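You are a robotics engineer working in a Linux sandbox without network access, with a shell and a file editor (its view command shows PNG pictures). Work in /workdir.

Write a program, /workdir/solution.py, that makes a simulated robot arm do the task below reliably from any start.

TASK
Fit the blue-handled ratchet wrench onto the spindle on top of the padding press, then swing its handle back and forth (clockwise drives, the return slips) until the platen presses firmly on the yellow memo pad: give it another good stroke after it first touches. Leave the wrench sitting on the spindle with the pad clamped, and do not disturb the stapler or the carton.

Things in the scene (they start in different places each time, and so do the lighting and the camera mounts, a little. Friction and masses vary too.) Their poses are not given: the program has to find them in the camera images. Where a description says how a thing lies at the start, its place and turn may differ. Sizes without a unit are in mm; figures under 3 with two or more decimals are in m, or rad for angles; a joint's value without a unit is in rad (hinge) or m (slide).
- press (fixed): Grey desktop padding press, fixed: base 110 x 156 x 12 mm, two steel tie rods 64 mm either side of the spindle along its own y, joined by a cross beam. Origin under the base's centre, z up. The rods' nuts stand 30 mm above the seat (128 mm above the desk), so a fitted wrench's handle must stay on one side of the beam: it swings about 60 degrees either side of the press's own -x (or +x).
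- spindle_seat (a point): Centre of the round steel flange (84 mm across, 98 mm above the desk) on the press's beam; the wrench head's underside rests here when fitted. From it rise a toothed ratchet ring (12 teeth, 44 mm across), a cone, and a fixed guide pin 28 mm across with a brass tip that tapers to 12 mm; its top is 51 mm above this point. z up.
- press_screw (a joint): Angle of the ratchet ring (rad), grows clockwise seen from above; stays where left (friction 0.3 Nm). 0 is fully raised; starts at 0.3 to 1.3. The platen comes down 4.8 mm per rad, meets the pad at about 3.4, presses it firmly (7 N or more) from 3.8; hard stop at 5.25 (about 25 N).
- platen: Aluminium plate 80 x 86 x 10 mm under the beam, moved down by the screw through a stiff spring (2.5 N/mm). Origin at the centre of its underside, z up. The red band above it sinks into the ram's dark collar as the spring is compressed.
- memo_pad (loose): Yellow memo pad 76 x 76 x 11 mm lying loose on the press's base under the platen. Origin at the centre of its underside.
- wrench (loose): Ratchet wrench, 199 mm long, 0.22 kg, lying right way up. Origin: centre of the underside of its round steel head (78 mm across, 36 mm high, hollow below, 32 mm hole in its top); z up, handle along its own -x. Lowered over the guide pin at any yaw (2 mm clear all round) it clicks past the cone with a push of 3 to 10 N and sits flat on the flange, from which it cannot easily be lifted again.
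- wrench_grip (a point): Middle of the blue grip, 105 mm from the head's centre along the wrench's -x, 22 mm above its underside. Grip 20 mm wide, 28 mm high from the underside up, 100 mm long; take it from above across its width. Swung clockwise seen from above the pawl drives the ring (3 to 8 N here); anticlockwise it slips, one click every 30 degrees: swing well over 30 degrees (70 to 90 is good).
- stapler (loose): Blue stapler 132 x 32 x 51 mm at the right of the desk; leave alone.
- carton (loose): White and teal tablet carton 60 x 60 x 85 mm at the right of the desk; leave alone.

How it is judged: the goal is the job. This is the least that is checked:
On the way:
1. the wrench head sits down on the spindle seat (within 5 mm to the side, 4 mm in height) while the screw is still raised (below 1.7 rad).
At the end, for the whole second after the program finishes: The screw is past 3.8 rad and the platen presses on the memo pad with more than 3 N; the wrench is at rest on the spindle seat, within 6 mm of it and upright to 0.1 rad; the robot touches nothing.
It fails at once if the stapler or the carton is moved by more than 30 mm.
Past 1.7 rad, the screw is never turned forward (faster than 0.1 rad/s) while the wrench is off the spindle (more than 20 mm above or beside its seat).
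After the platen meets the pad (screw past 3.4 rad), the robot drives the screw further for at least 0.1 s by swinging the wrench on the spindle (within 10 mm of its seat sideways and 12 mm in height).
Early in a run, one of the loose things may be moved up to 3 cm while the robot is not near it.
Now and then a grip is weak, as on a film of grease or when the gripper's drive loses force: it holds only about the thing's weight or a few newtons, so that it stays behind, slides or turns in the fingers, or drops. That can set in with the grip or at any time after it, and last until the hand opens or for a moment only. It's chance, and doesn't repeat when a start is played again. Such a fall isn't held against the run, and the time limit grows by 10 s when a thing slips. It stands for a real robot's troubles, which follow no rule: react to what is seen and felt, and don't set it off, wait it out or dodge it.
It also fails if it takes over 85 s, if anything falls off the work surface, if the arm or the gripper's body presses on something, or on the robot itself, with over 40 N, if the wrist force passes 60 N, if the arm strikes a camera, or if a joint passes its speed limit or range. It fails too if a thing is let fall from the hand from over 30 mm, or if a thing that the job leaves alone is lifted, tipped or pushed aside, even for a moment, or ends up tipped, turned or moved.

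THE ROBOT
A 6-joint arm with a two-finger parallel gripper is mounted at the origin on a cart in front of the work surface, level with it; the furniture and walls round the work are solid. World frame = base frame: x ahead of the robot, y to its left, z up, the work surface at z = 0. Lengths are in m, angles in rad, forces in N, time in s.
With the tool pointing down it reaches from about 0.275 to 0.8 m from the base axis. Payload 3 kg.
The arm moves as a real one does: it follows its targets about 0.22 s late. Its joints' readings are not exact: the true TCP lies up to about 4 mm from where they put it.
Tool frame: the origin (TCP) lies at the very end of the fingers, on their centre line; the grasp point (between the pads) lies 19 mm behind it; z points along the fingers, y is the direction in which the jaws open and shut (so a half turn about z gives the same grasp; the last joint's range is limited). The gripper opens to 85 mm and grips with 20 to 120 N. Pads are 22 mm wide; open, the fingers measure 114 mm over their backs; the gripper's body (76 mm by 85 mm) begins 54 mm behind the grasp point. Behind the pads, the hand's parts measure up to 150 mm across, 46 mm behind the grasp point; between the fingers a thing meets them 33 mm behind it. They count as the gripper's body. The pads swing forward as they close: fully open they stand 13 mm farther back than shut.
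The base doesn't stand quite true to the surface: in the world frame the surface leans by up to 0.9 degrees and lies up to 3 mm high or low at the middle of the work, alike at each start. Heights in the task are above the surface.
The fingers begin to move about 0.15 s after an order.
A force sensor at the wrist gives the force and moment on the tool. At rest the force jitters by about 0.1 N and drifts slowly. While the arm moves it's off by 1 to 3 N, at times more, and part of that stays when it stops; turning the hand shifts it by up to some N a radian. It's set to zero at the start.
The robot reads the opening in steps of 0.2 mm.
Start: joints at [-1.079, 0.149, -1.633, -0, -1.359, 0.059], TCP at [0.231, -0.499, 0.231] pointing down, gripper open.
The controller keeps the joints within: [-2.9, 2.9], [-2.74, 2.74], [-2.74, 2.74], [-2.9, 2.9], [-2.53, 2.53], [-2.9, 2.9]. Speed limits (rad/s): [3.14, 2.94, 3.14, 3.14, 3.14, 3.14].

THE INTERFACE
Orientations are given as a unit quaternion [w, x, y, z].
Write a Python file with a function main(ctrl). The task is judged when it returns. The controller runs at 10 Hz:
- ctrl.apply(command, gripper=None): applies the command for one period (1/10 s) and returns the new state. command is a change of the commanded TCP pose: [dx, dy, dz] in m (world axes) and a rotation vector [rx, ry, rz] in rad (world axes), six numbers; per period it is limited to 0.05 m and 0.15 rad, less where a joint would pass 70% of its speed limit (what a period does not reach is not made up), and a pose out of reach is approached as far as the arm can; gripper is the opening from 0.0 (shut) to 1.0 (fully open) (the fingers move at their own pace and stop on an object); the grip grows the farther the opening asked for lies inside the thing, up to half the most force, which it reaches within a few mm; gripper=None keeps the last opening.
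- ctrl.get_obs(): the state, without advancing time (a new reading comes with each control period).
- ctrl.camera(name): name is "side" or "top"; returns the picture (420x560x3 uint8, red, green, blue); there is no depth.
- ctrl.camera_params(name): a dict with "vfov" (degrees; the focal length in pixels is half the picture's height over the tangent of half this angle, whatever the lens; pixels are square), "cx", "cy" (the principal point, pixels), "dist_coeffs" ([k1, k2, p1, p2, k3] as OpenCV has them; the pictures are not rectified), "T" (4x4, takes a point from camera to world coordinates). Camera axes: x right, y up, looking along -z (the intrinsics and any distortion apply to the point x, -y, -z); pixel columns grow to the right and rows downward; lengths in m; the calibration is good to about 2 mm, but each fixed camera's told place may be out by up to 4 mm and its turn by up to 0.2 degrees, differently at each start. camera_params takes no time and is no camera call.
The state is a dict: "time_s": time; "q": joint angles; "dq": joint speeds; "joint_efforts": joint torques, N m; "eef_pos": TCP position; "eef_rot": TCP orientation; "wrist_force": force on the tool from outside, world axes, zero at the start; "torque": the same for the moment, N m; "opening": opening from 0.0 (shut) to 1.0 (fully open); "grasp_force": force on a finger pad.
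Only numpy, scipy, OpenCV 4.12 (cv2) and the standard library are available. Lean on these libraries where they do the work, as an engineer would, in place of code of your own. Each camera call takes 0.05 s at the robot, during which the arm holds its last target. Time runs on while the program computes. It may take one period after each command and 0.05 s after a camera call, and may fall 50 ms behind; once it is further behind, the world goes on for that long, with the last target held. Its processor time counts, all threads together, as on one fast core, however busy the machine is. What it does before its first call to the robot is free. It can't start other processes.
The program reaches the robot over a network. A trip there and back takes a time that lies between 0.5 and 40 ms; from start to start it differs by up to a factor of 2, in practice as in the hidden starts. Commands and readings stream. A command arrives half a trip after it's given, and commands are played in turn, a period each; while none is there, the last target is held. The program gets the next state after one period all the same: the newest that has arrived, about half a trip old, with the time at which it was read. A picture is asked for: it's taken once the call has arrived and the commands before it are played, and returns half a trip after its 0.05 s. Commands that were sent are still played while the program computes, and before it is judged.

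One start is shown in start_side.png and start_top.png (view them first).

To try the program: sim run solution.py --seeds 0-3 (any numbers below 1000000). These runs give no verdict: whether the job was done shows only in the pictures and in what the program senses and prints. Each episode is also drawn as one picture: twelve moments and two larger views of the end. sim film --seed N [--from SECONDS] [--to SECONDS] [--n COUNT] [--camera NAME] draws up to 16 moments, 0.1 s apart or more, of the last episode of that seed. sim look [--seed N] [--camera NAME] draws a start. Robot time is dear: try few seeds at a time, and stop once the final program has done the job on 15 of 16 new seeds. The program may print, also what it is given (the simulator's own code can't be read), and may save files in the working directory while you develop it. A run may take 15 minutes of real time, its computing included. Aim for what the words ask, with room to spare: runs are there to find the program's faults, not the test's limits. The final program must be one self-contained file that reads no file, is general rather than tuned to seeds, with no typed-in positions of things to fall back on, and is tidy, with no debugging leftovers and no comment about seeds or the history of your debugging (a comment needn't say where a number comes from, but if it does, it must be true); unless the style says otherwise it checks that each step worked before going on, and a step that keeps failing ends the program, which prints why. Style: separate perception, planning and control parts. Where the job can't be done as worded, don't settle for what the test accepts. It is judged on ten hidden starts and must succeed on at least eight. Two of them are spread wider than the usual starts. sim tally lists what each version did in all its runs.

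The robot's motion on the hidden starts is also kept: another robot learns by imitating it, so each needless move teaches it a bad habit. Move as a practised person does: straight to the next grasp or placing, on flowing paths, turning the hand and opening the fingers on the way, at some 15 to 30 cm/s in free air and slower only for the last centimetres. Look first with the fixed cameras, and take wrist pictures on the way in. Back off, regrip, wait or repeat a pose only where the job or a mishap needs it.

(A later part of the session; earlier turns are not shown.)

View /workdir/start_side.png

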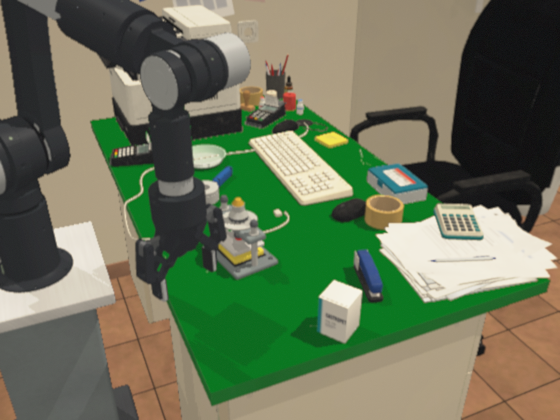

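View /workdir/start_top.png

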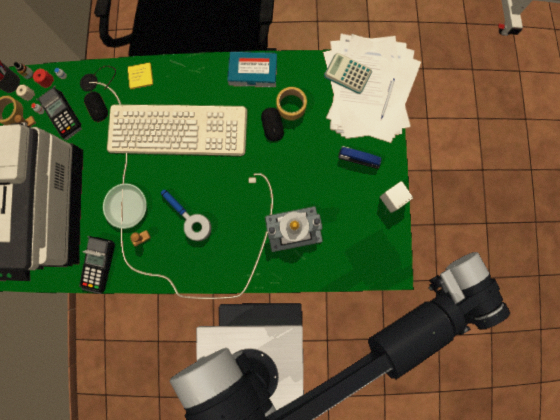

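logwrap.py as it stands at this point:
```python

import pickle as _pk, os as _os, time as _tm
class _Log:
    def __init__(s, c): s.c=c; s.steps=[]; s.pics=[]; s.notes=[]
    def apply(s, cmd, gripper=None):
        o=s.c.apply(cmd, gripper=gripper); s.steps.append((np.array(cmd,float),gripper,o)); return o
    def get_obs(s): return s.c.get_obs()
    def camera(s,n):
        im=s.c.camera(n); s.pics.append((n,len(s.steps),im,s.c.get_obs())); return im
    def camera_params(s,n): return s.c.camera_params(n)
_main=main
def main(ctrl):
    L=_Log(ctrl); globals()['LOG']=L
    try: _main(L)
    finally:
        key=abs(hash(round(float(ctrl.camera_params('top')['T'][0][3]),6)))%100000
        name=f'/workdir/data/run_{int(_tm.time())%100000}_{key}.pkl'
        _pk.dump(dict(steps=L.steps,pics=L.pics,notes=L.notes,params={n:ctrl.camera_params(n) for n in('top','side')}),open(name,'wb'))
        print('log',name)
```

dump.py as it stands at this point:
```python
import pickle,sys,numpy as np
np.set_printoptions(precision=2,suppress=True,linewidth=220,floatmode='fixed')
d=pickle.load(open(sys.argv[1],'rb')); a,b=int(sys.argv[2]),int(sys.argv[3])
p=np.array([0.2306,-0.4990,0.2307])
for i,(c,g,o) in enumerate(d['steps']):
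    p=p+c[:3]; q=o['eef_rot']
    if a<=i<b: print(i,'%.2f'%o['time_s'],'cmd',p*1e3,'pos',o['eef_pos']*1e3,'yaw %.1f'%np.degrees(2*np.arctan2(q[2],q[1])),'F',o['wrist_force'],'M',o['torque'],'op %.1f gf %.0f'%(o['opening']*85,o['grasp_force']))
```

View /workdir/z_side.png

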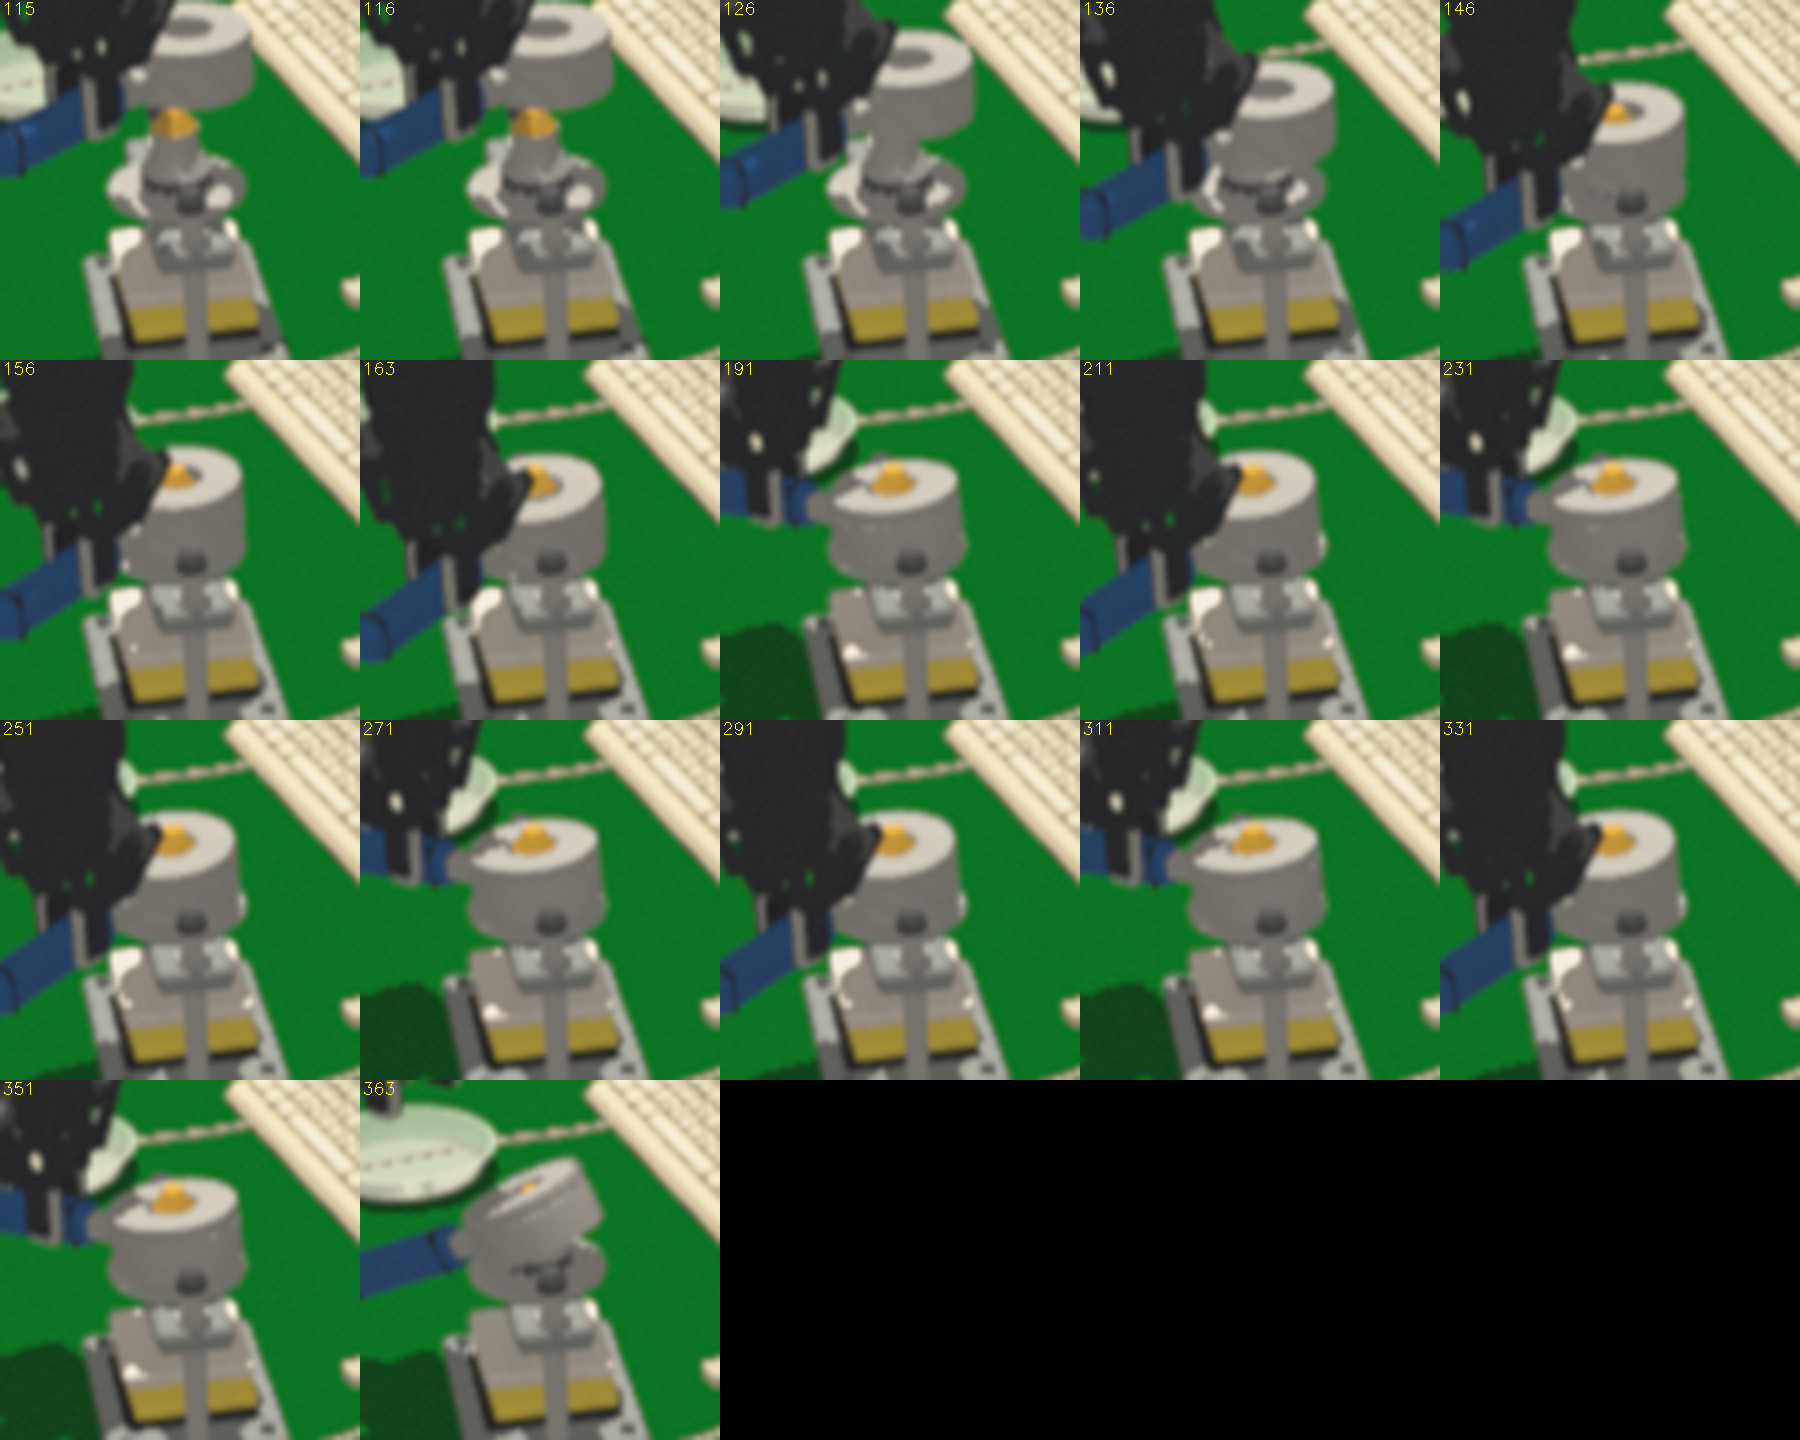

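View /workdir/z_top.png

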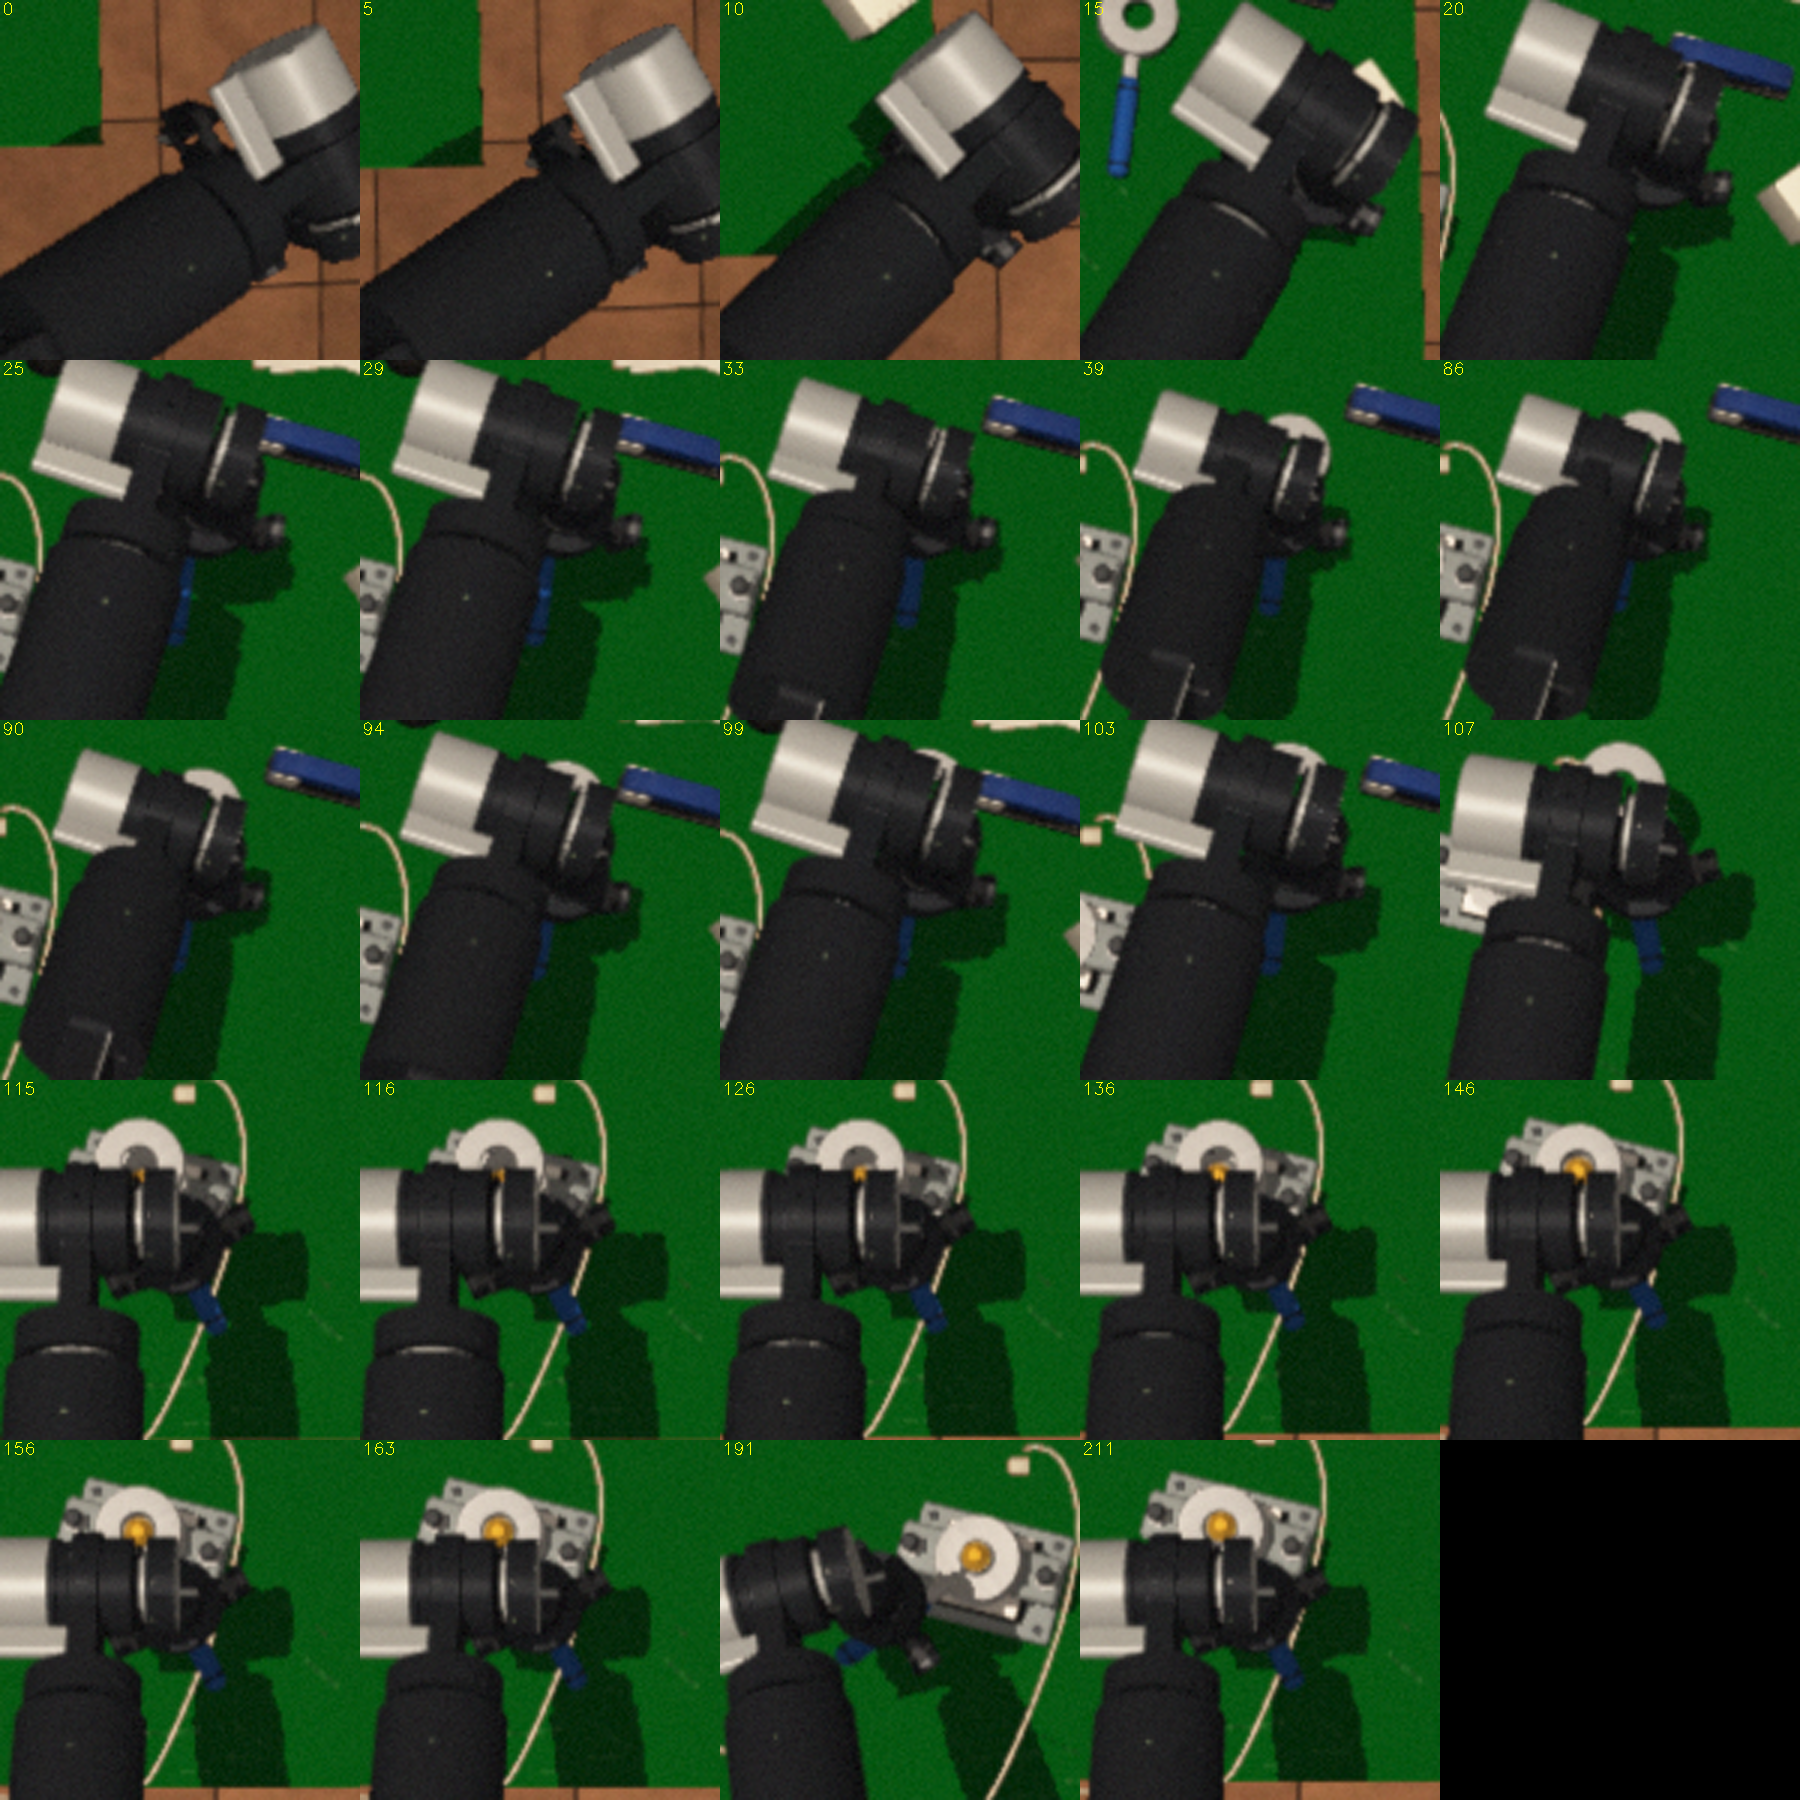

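```bash
cd /workdir; cat > perc2.py <<'E'

def circle(centre, r, n=48):
    return centre + at_height(r * unit(np.linspace(0, 2*np.pi, n, endpoint=False)), 0)

def outline(view, points, count):
    hull = cv2.convexHull(view.project(points).astype(np.float32))[:, 0]
    hull = np.vstack([hull, hull[:1]])
    s = np.r_[0, np.cumsum(np.linalg.norm(np.diff(hull, axis=0), axis=1))]
    t = np.linspace(0, s[-1], count, endpoint=False)
    uv = np.c_[np.interp(t, s, hull[:, 0]), np.interp(t, s, hull[:, 1])]
    d = np.roll(uv, -1, 0) - np.roll(uv, 1, 0)
    return uv, np.c_[d[:, 1], -d[:, 0]] / np.linalg.norm(d, axis=1, keepdims=True)

def sample(img, uv):
    uv = uv.astype(np.float32)
    out = cv2.remap(img, uv.reshape(-1, uv.shape[-2], 2), None, cv2.INTER_LINEAR)
    return out.reshape(uv.shape[:-1] + img.shape[2:])

def edge_map(img, uv, normal, shifts, both=False):
    p = uv + shifts[..., None, :]
    a, b = sample(img, p - normal), sample(img, p + normal)
    return a, b

def head_map(view, base, reach=12, res=.5):
    top = base + [0, 0, HEAD_H]
    sh = grid(*[np.arange(-reach, reach + .01, res)] * 2)
    tot = 0
    for pts, n, sign in ((circle(top, HEAD_R), 48, 1), (circle(top, HOLE_R), 20, -1), (np.vstack([circle(top, HEAD_R), circle(base, HEAD_R)]), 48, 0)):
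        uv, nn = outline(view, pts, n)
        a, b = edge_map(view.rgb, uv, nn, sh)
        if sign: e = sign*(a[..., 0] - b[..., 0]) / (a[..., 0] + b[..., 0] + 40)
        else: e = np.linalg.norm(a - b, axis=-1) / np.linalg.norm(a + b + 25, axis=-1)
        tot = tot + np.tanh(np.maximum(e, 0) / 0.3).sum(-1)
    return tot / 116, sh

def brass_shift(view, xy):
    pts = np.vstack([circle(np.r_[xy, .135], PIN_R), circle(np.r_[xy, PIN_TOP], .006)])
    uv, nn = outline(view, pts, 24)
    sh = grid(*[np.arange(-10, 10.01, .25)] * 2)
    a, b = edge_map(view.rgb, uv, 1.2*nn, sh)
    m = (brass(a) - brass(b)).mean(-1)
    w = np.maximum(m - .85*m.max(), 0)
    return (sh*w[..., None]).sum((0, 1)) / w.sum(), m.max()
E
cat > t2.py <<'E'
exec(open('perc.py').read()); exec(open('perc2.py').read())
import pickle,sys,time
np.set_printoptions(precision=2,suppress=True)
d=pickle.load(open('data/run_24398_78720.pkl','rb'))
p,py,_=find_press(View(d['pics'][0][2],d['params']['top']))
T=[]
for n,i,im,o in d['pics']:
    v=View(im,d['params'][n])
    if i<116: print(n,i,'pin',*brass_shift(v,p))
    if i in (86,99,115,136,156,163,191,211):
        q=o['eef_rot']; y=2*np.arctan2(q[2],q[1]); base=o['eef_pos']+np.r_[.085*unit(y),-.0064]
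        t=time.time(); m,sh=head_map(v,base); k=np.unravel_index(m.argmax(),m.shape); s=sh[k]
        J=np.array([(v.project(base+e*.001)-v.project(base)) for e in np.eye(3)]).T
        print('   head',n,i,s,m.max(),np.linalg.solve(J[:,:2],s),base*1e3,time.time()-t)
        c=v.project(base+[0,0,.02]).astype(int); K=5
        t=cv2.resize(im[c[1]-30:c[1]+30,c[0]-30:c[0]+30,::-1],None,fx=K,fy=K,interpolation=cv2.INTER_CUBIC)
        for u in v.project(np.vstack([circle(base+[0,0,HEAD_H],HEAD_R,24),circle(base+[0,0,HEAD_H],HOLE_R,12),circle(base,HEAD_R,24)])): cv2.circle(t,tuple(np.round((u+s-c+30.5)*K-.5).astype(int)),1,(0,0,255),-1)
        T.append(np.vstack([t,cv2.resize(cv2.cvtColor((m.T*400).clip(0,255).astype(np.uint8),cv2.COLOR_GRAY2BGR),(300,100))]))
cv2.imwrite('z.png',np.vstack([np.hstack(T[0::2][1:7]),np.hstack(T[1::2][1:7])]))
E
python3 t2.py
```

View /workdir/z.png

```text
top 0 pin [0.05 0.09] 1.0
side 0 pin [-2.16 -1.4 ] 0.9977944
top 5 pin [0.04 0.1 ] 0.9994426
side 5 pin [-1.96 -1.47] 0.975005
top 10 pin [0.05 0.1 ] 0.99987847
side 10 pin [nan nan] 0.0
top 15 pin [0.05 0.09] 1.0
side 15 pin [-2.15 -1.4 ] 0.9973605
top 20 pin [0.05 0.09] 1.0
side 20 pin [-2.15 -1.4 ] 0.9975291
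top 25 pin [0.05 0.1 ] 1.0
side 25 pin [-2.15 -1.4 ] 0.99793816
top 29 pin [0.04 0.1 ] 1.0
side 29 pin [-2.15 -1.4 ] 0.99812967
top 33 pin [0.02 0.09] 1.0
side 33 pin [-2.15 -1.4 ] 0.9981343
top 39 pin [0.05 0.09] 0.9996442
side 39 pin [-2.15 -1.4 ] 0.9982702
top 86 pin [0.02 0.11] 0.9993527
   head top 86 [ 2.5 -2.5] 0.43231452 [ 7.78 -7.7 ] [ 600.54 -211.35   -0.  ] 0.014060497283935547
side 86 pin [-2.16 -1.4 ] 0.9976432
   head side 86 [2.  0.5] 0.6768775 [ 3.09 -3.78] [ 600.54 -211.35   -0.  ] 0.012030601501464844
top 90 pin [0.04 0.09] 1.0
side 90 pin [-2.15 -1.39] 0.99768835
top 94 pin [0.04 0.1 ] 0.9993592
side 94 pin [-2.16 -1.4 ] 0.99837095
top 99 pin [0.03 0.09] 1.0
   head top 99 [-3.  -7.5] 0.29590398 [20.41  7.71] [ 601.47 -211.63  179.72] 0.011709451675415039
side 99 pin [-2.15 -1.4 ] 0.9976227
   head side 99 [2.5 0.5] 0.49389797 [ 3.58 -4.4 ] [ 601.36 -211.61  179.97] 0.012637615203857422
top 103 pin [0.05 0.09] 1.0
side 103 pin [-2.16 -1.4 ] 0.99815845
top 107 pin [nan nan] 0.0
side 107 pin [nan nan] 0.0
top 115 pin [-0.98 -2.43] 0.18396084
   head top 115 [ 1.5 -3.5] 0.4772161 [ 9.38 -3.83] [488.71  16.35 165.69] 0.011767387390136719
side 115 pin [-1.9 -1.2] 0.68579036
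   head side 115 [ 2.  -0.5] 0.40204686 [5.34 0.47] [488.62  16.42 165.69] 0.013566255569458008
   head top 136 [ 1. -4.] 0.48115674 [11.03 -2.57] [488.46  16.61 126.82] 0.013558149337768555
   head side 136 [ 2.5 -1. ] 0.41906968 [7.49 2.34] [488.42  16.61 125.21] 0.012235403060913086
   head top 156 [ 0. -3.] 0.4046094 [8.4  0.13] [482.75  17.23 104.64] 0.013221979141235352
   head side 156 [ 1.5 -2.5] 0.39722815 [ 8.29 10.78] [482.94  17.23 103.99] 0.012420654296875
   head top 163 [-11.5  -5.5] 0.38895765 [15.38 32.52] [483.69  16.97  93.23] 0.01352834701538086
   head side 163 [ 1.5 -5.5] 0.41284782 [14.24 25.41] [483.8   16.96  92.37] 0.011988162994384766
   head top 191 [ 0.5 -3.5] 0.49670947 [ 9.86 -1.25] [479.72  17.2   95.85] 0.011061668395996094
   head side 191 [ 1.5 -3.5] 0.49895248 [10.22 15.61] [479.68  17.23  95.88] 0.011685609817504883
   head top 211 [ 0.5 -3.5] 0.4161557 [ 9.86 -1.25] [479.31  19.74  95.99] 0.016729354858398438
   head side 211 [ 2. -5.] 0.389014 [14.3  22.54] [479.28  19.77  96.01] 0.013825416564941406
<string>:43: RuntimeWarning: invalid value encountered in divide
```

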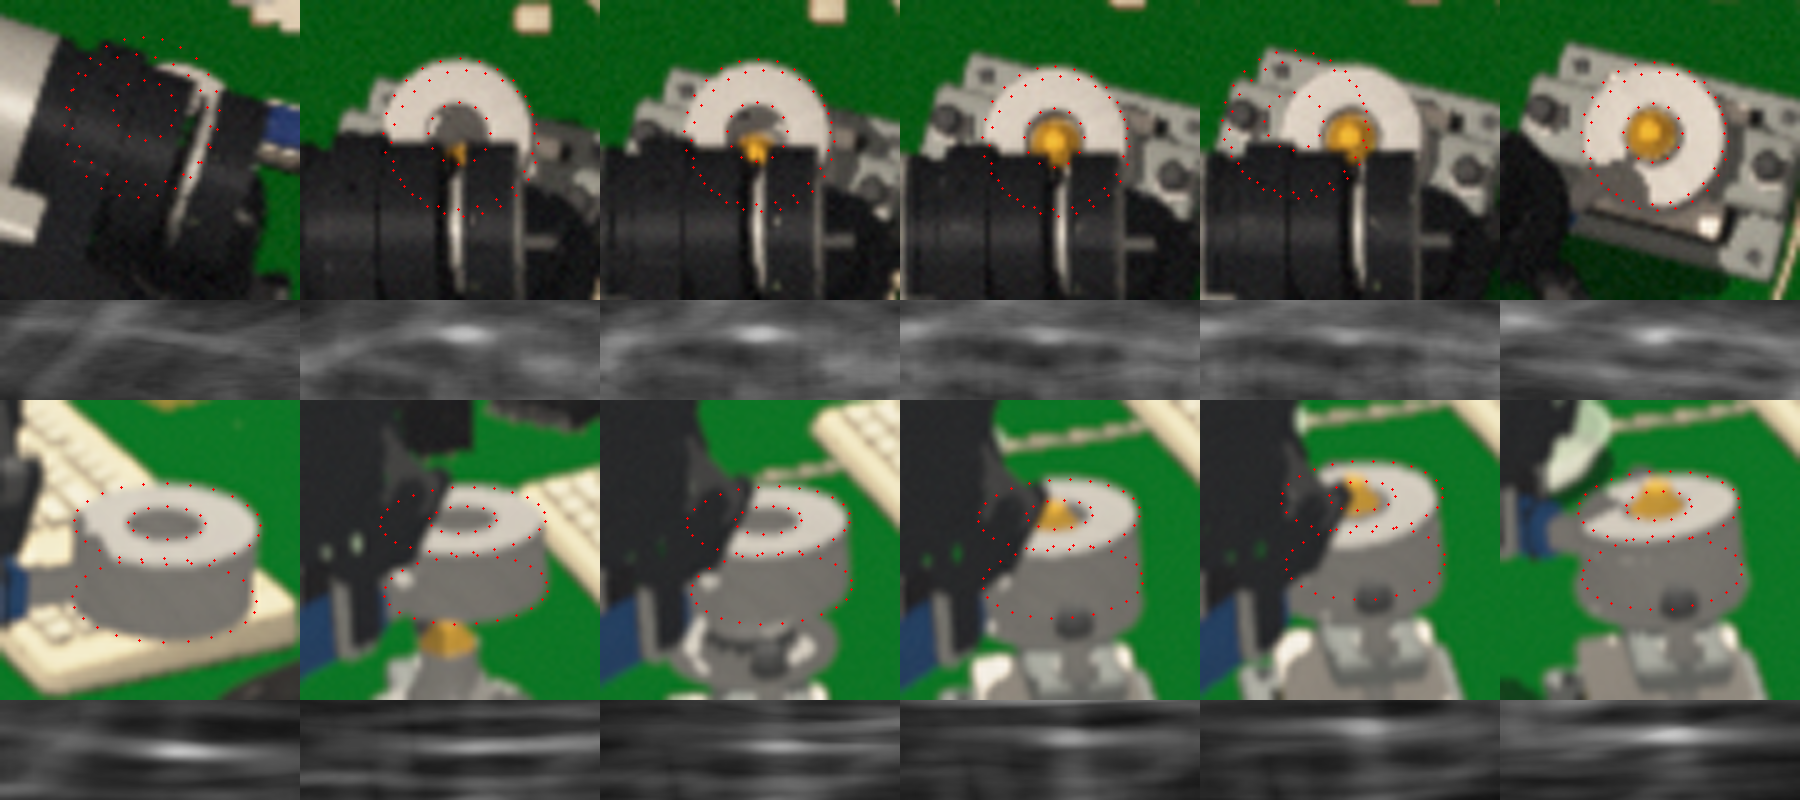

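```bash
cd /workdir; cat > logwrap.py <<'E'

import pickle as _pk, time as _tm
class _Log:
    def __init__(s, c):
        s.c=c; s.n=0
        key=int(abs(float(c.camera_params('top')['T'][0][3]))*1e7)%100000
        name=f'/workdir/data/r{int(_tm.time())%100000}_{key}.pkl'; print('log',name)
        s.f=open(name,'wb'); s.put('params',{n:c.camera_params(n) for n in('top','side')})
    def put(s,*a): _pk.dump(a,s.f); s.f.flush()
    def apply(s, cmd, gripper=None):
        gripper=HOOK(s,gripper) if 'HOOK' in globals() else gripper
        o=s.c.apply(cmd, gripper=gripper); s.n+=1; s.put('step',np.array(cmd,float),gripper,o); return o
    def get_obs(s): return s.c.get_obs()
    def camera(s,n):
        im=s.c.camera(n); s.put('pic',n,s.n,im,s.c.get_obs()); return im
    def camera_params(s,n): return s.c.camera_params(n)
_main=main
_print=print
def main(ctrl):
    L=_Log(ctrl); globals()['LOG']=L
    np.set_printoptions(precision=4,suppress=True,linewidth=200)
    globals()['print']=lambda *a: _print(f'[{L.n} {ctrl.get_obs()["time_s"]:.1f}s]',*a)
    _main(L)
E
cat > rd.py <<'E'
import pickle,glob,os
def load(n):
    if not os.path.exists(n): n=glob.glob(f'/workdir/data/*{n}*')[0]
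    f=open(n,'rb'); d=dict(steps=[],pics=[])
    while True:
        try: a=pickle.load(f)
        except Exception: break
        if isinstance(a,dict): return a
        if a[0]=='params': d['params']=a[1]
        elif a[0]=='step': d['steps'].append(a[1:])
        elif a[0]=='pic': d['pics'].append(a[1:])
    return d
E
sed -i "s/pickle.load(open(sys.argv\[1\],'rb'))/__import__('rd').load(sys.argv[1])/" dump.py pics.py
python3 - <<'E'
s=open('p1.py').read()
s=s[:s.index('def main')]+'''
def main(ctrl):
    look=lambda n: View(ctrl.camera(n),ctrl.camera_params(n))
    v=look('top'); ctrl.camera('side')
    w,wy,_=find_wrench(v); p,py,_=find_press(v); print('see',w,wy,p,py)
    A=Arm(ctrl); D=0.075
    so=np.r_[w+D*unit(wy)+[-.1,-.22],.22]
    A.move(so,A.yaw,.6,pic=4)
    while A.o['time_s']<5.5: A.hold(3); A.pics()
    w,wy,_=find_wrench(look('top')); print('see',w,wy)
    h0=py+np.pi-np.radians(40)
    turn=wrap(h0-wy)
    opts=[wy+k*np.pi for k in range(-4,4)]
    y=min([y for y in opts if abs(y)<2.6 and abs(y+turn)<2.6 and abs(y+turn+1.5)<2.6],key=lambda y:abs(y-A.yaw))
    g=w+D*unit(wy)
    A.move(np.r_[g,.2],y,.6,pic=5)
    A.move(np.r_[g,.009],y,pic=4); A.hold(4); f0=A.F(); A.pics()
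    while A.F()[2]-f0[2]<2 and A.p[2]>-.02: A.step(A.p-[0,0,.0005],y)
    zt=A.o['eef_pos'][2]; print('touch',A.o['eef_pos'],A.F()-f0)
    zg=zt+.006
    A.move(np.r_[g,zg],y); A.hold(3); A.hold(6,0.); print('closed',A.o['opening'],A.o['grasp_force']); A.pics()
    A.move(np.r_[g,.17+zg],y)
    y+=turn
    A.move(np.r_[p+D*unit(h0),.162+zg],y); A.hold(5); f0=A.F()
    base=A.o['eef_pos']-np.r_[D*unit(h0),zg]
    off=grid(*[np.arange(-.02,.0201,.0005)]*2); tot=0
    for n in ('top','side'):
        v=look(n); m,sh=head_map(v,base); 
        if n=='side':
            b,q=brass_shift(v,p)
        else: b=0
        s=v.project(base+at_height(off,0))-v.project(base)+b
        val=sample(m.astype(np.float32),((s+12)/.5)[...,::-1]); tot=tot+val*(1 if n=='top' else .5)
        print(n,off[np.unravel_index(val.argmax(),val.shape)],val.max(),b)
    e=off[np.unravel_index(tot.argmax(),tot.shape)]; print('err',e)
    c=p-e; A.move(np.r_[c+D*unit(h0),.135+zg],y,v=.06); z=A.p[2]
    for i in range(100):
        f=A.F()-f0
        lat=f[:2]*max(0,1-1.5/max(np.linalg.norm(f[:2]),1e-6))
        c=c+np.clip(lat*.00006,-.001,.001)
        z-=np.clip((14-f[2])*.0001,-.001,.001)
        A.step(np.r_[c+D*unit(h0),z],y)
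        if f[2]>12 and z<zg+.101 or z<zg+.088: break
    A.hold(3)
    print('seated',c-p+e,A.o['eef_pos'][2]-zg,f); A.pics()
    z=zg+.099; A.move(np.r_[c+D*unit(h0),z],y); A.hold(5,.29); A.pics(); f0=A.F()
    h=h0
    for k in range(10):
        print('stroke',k)
        h1=h0+np.radians(84) if k%2==0 else h0; hs=h; n=16 if k<5 or k%2==0 else 50
        for i in range(1,n+1):
            h=hs+(h1-hs)*((.5-.5*np.cos(np.pi*i/n)) if n<20 else i/n)
            f=A.F()-f0; ha=h0+wrap(2*np.arctan2(A.o['eef_rot'][2],A.o['eef_rot'][1])-y)
            A.step(np.r_[c+D*unit(h),z],y+h-h0)
            ft=f[:2]@unit(ha+np.pi/2)
            if abs(ft)>15: print('stop',ft); break
        if abs(ft)>15: A.step(np.r_[c+D*unit(h+.14),z],y+h+.14-h0); break
        A.hold(2); A.pics()
    A.hold(6,.6); A.move(A.p+[0,0,.1],A.yaw); A.pics()
'''
open('p2.py','w').write(s)
E
cat perc.py perc2.py p2.py logwrap.py > probe2.py; sim run probe2.py --seeds 0-1
```

```text
seed 0: ran (55.22 s, 0.05 s of it while the program computed)
  peaks (forces smoothed over 0.04 s; joint_speed as a share of its limit): {'wrist_N': 33.8, 'joint_speed': 0.51}
  printed:
    log /workdir/data/r24587_22683.pkl
    [0 0.2s] see [ 0.6014 -0.2114] 3.0039741522297896 [0.4884 0.0168] -0.24564862088686962
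    [36 5.8s] see [ 0.604  -0.2283] 3.0045482855815897
    [87 11.7s] touch [ 0.5298 -0.2184 -0.0012] [-0.3063  0.3681  3.6492]
    [99 12.9s] closed 0.22276346604215455 60.70194482803345
    [130 16.3s] top [0.004  0.0025] 0.5615627 0
    [130 16.4s] side [ 0.001  -0.0065] 0.52867305 [-1.9342 -1.4508]
    [130 16.4s] err [0.005  0.0015]
    [181 21.5s] seated [0.0001 0.    ] 0.09734752382505647 [-1.663   1.5049 15.3259]
    [189 22.6s] stroke 0
    [207 24.6s] stroke 1
    [225 26.6s] stroke 2
    [243 28.5s] stroke 3
    [261 30.5s] stroke 4
    [279 32.5s] stroke 5
    [331 37.8s] stroke 6
    [349 39.8s] stroke 7
    [401 45.2s] stroke 8
    [419 47.2s] stroke 9
seed 1: ran (55.72 s, 0.06 s of it while the program computed)
  peaks (forces smoothed over 0.04 s; joint_speed as a share of its limit): {'wrist_N': 24.7, 'joint_speed': 0.49}
  printed:
    log /workdir/data/r24587_45296.pkl
    [0 0.2s] see [0.4609 0.1836] 4.748034277890229 [ 0.4967 -0.1892] 0.22523211717570435
    [40 5.9s] see [0.4838 0.1739] 4.751600855738188
    [110 14.2s] touch [0.4869 0.0987 0.    ] [-1.8731 -0.3082 11.0996]
    [122 15.4s] closed 0.22276346604215455 60.59669852256775
    [162 19.7s] top [-0.004   0.0015] 0.48949733 0
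    [162 19.7s] side [-0.006   0.0005] 0.4867814 [ 3.1705 -0.5157]
    [162 19.7s] err [-0.0045  0.0015]
    [215 25.0s] seated [-0.0003 -0.0002] 0.0956078335067181 [-4.6675 -0.9723 17.2983]
    [223 26.1s] stroke 0
    [241 28.1s] stroke 1
    [259 30.0s] stroke 2
    [277 32.0s] stroke 3
    [295 33.9s] stroke 4
    [313 35.9s] stroke 5
    [365 41.2s] stroke 6
    [383 43.2s] stroke 7
    [435 48.5s] stroke 8
    [453 50.5s] stroke 9
    [478 53.0s] stop 15.623249406997255
seed 0 drawn, picture: /workdir/pics/film_6_0.png
seed 1 drawn, picture: /workdir/pics/film_6_1.png
2 run
```

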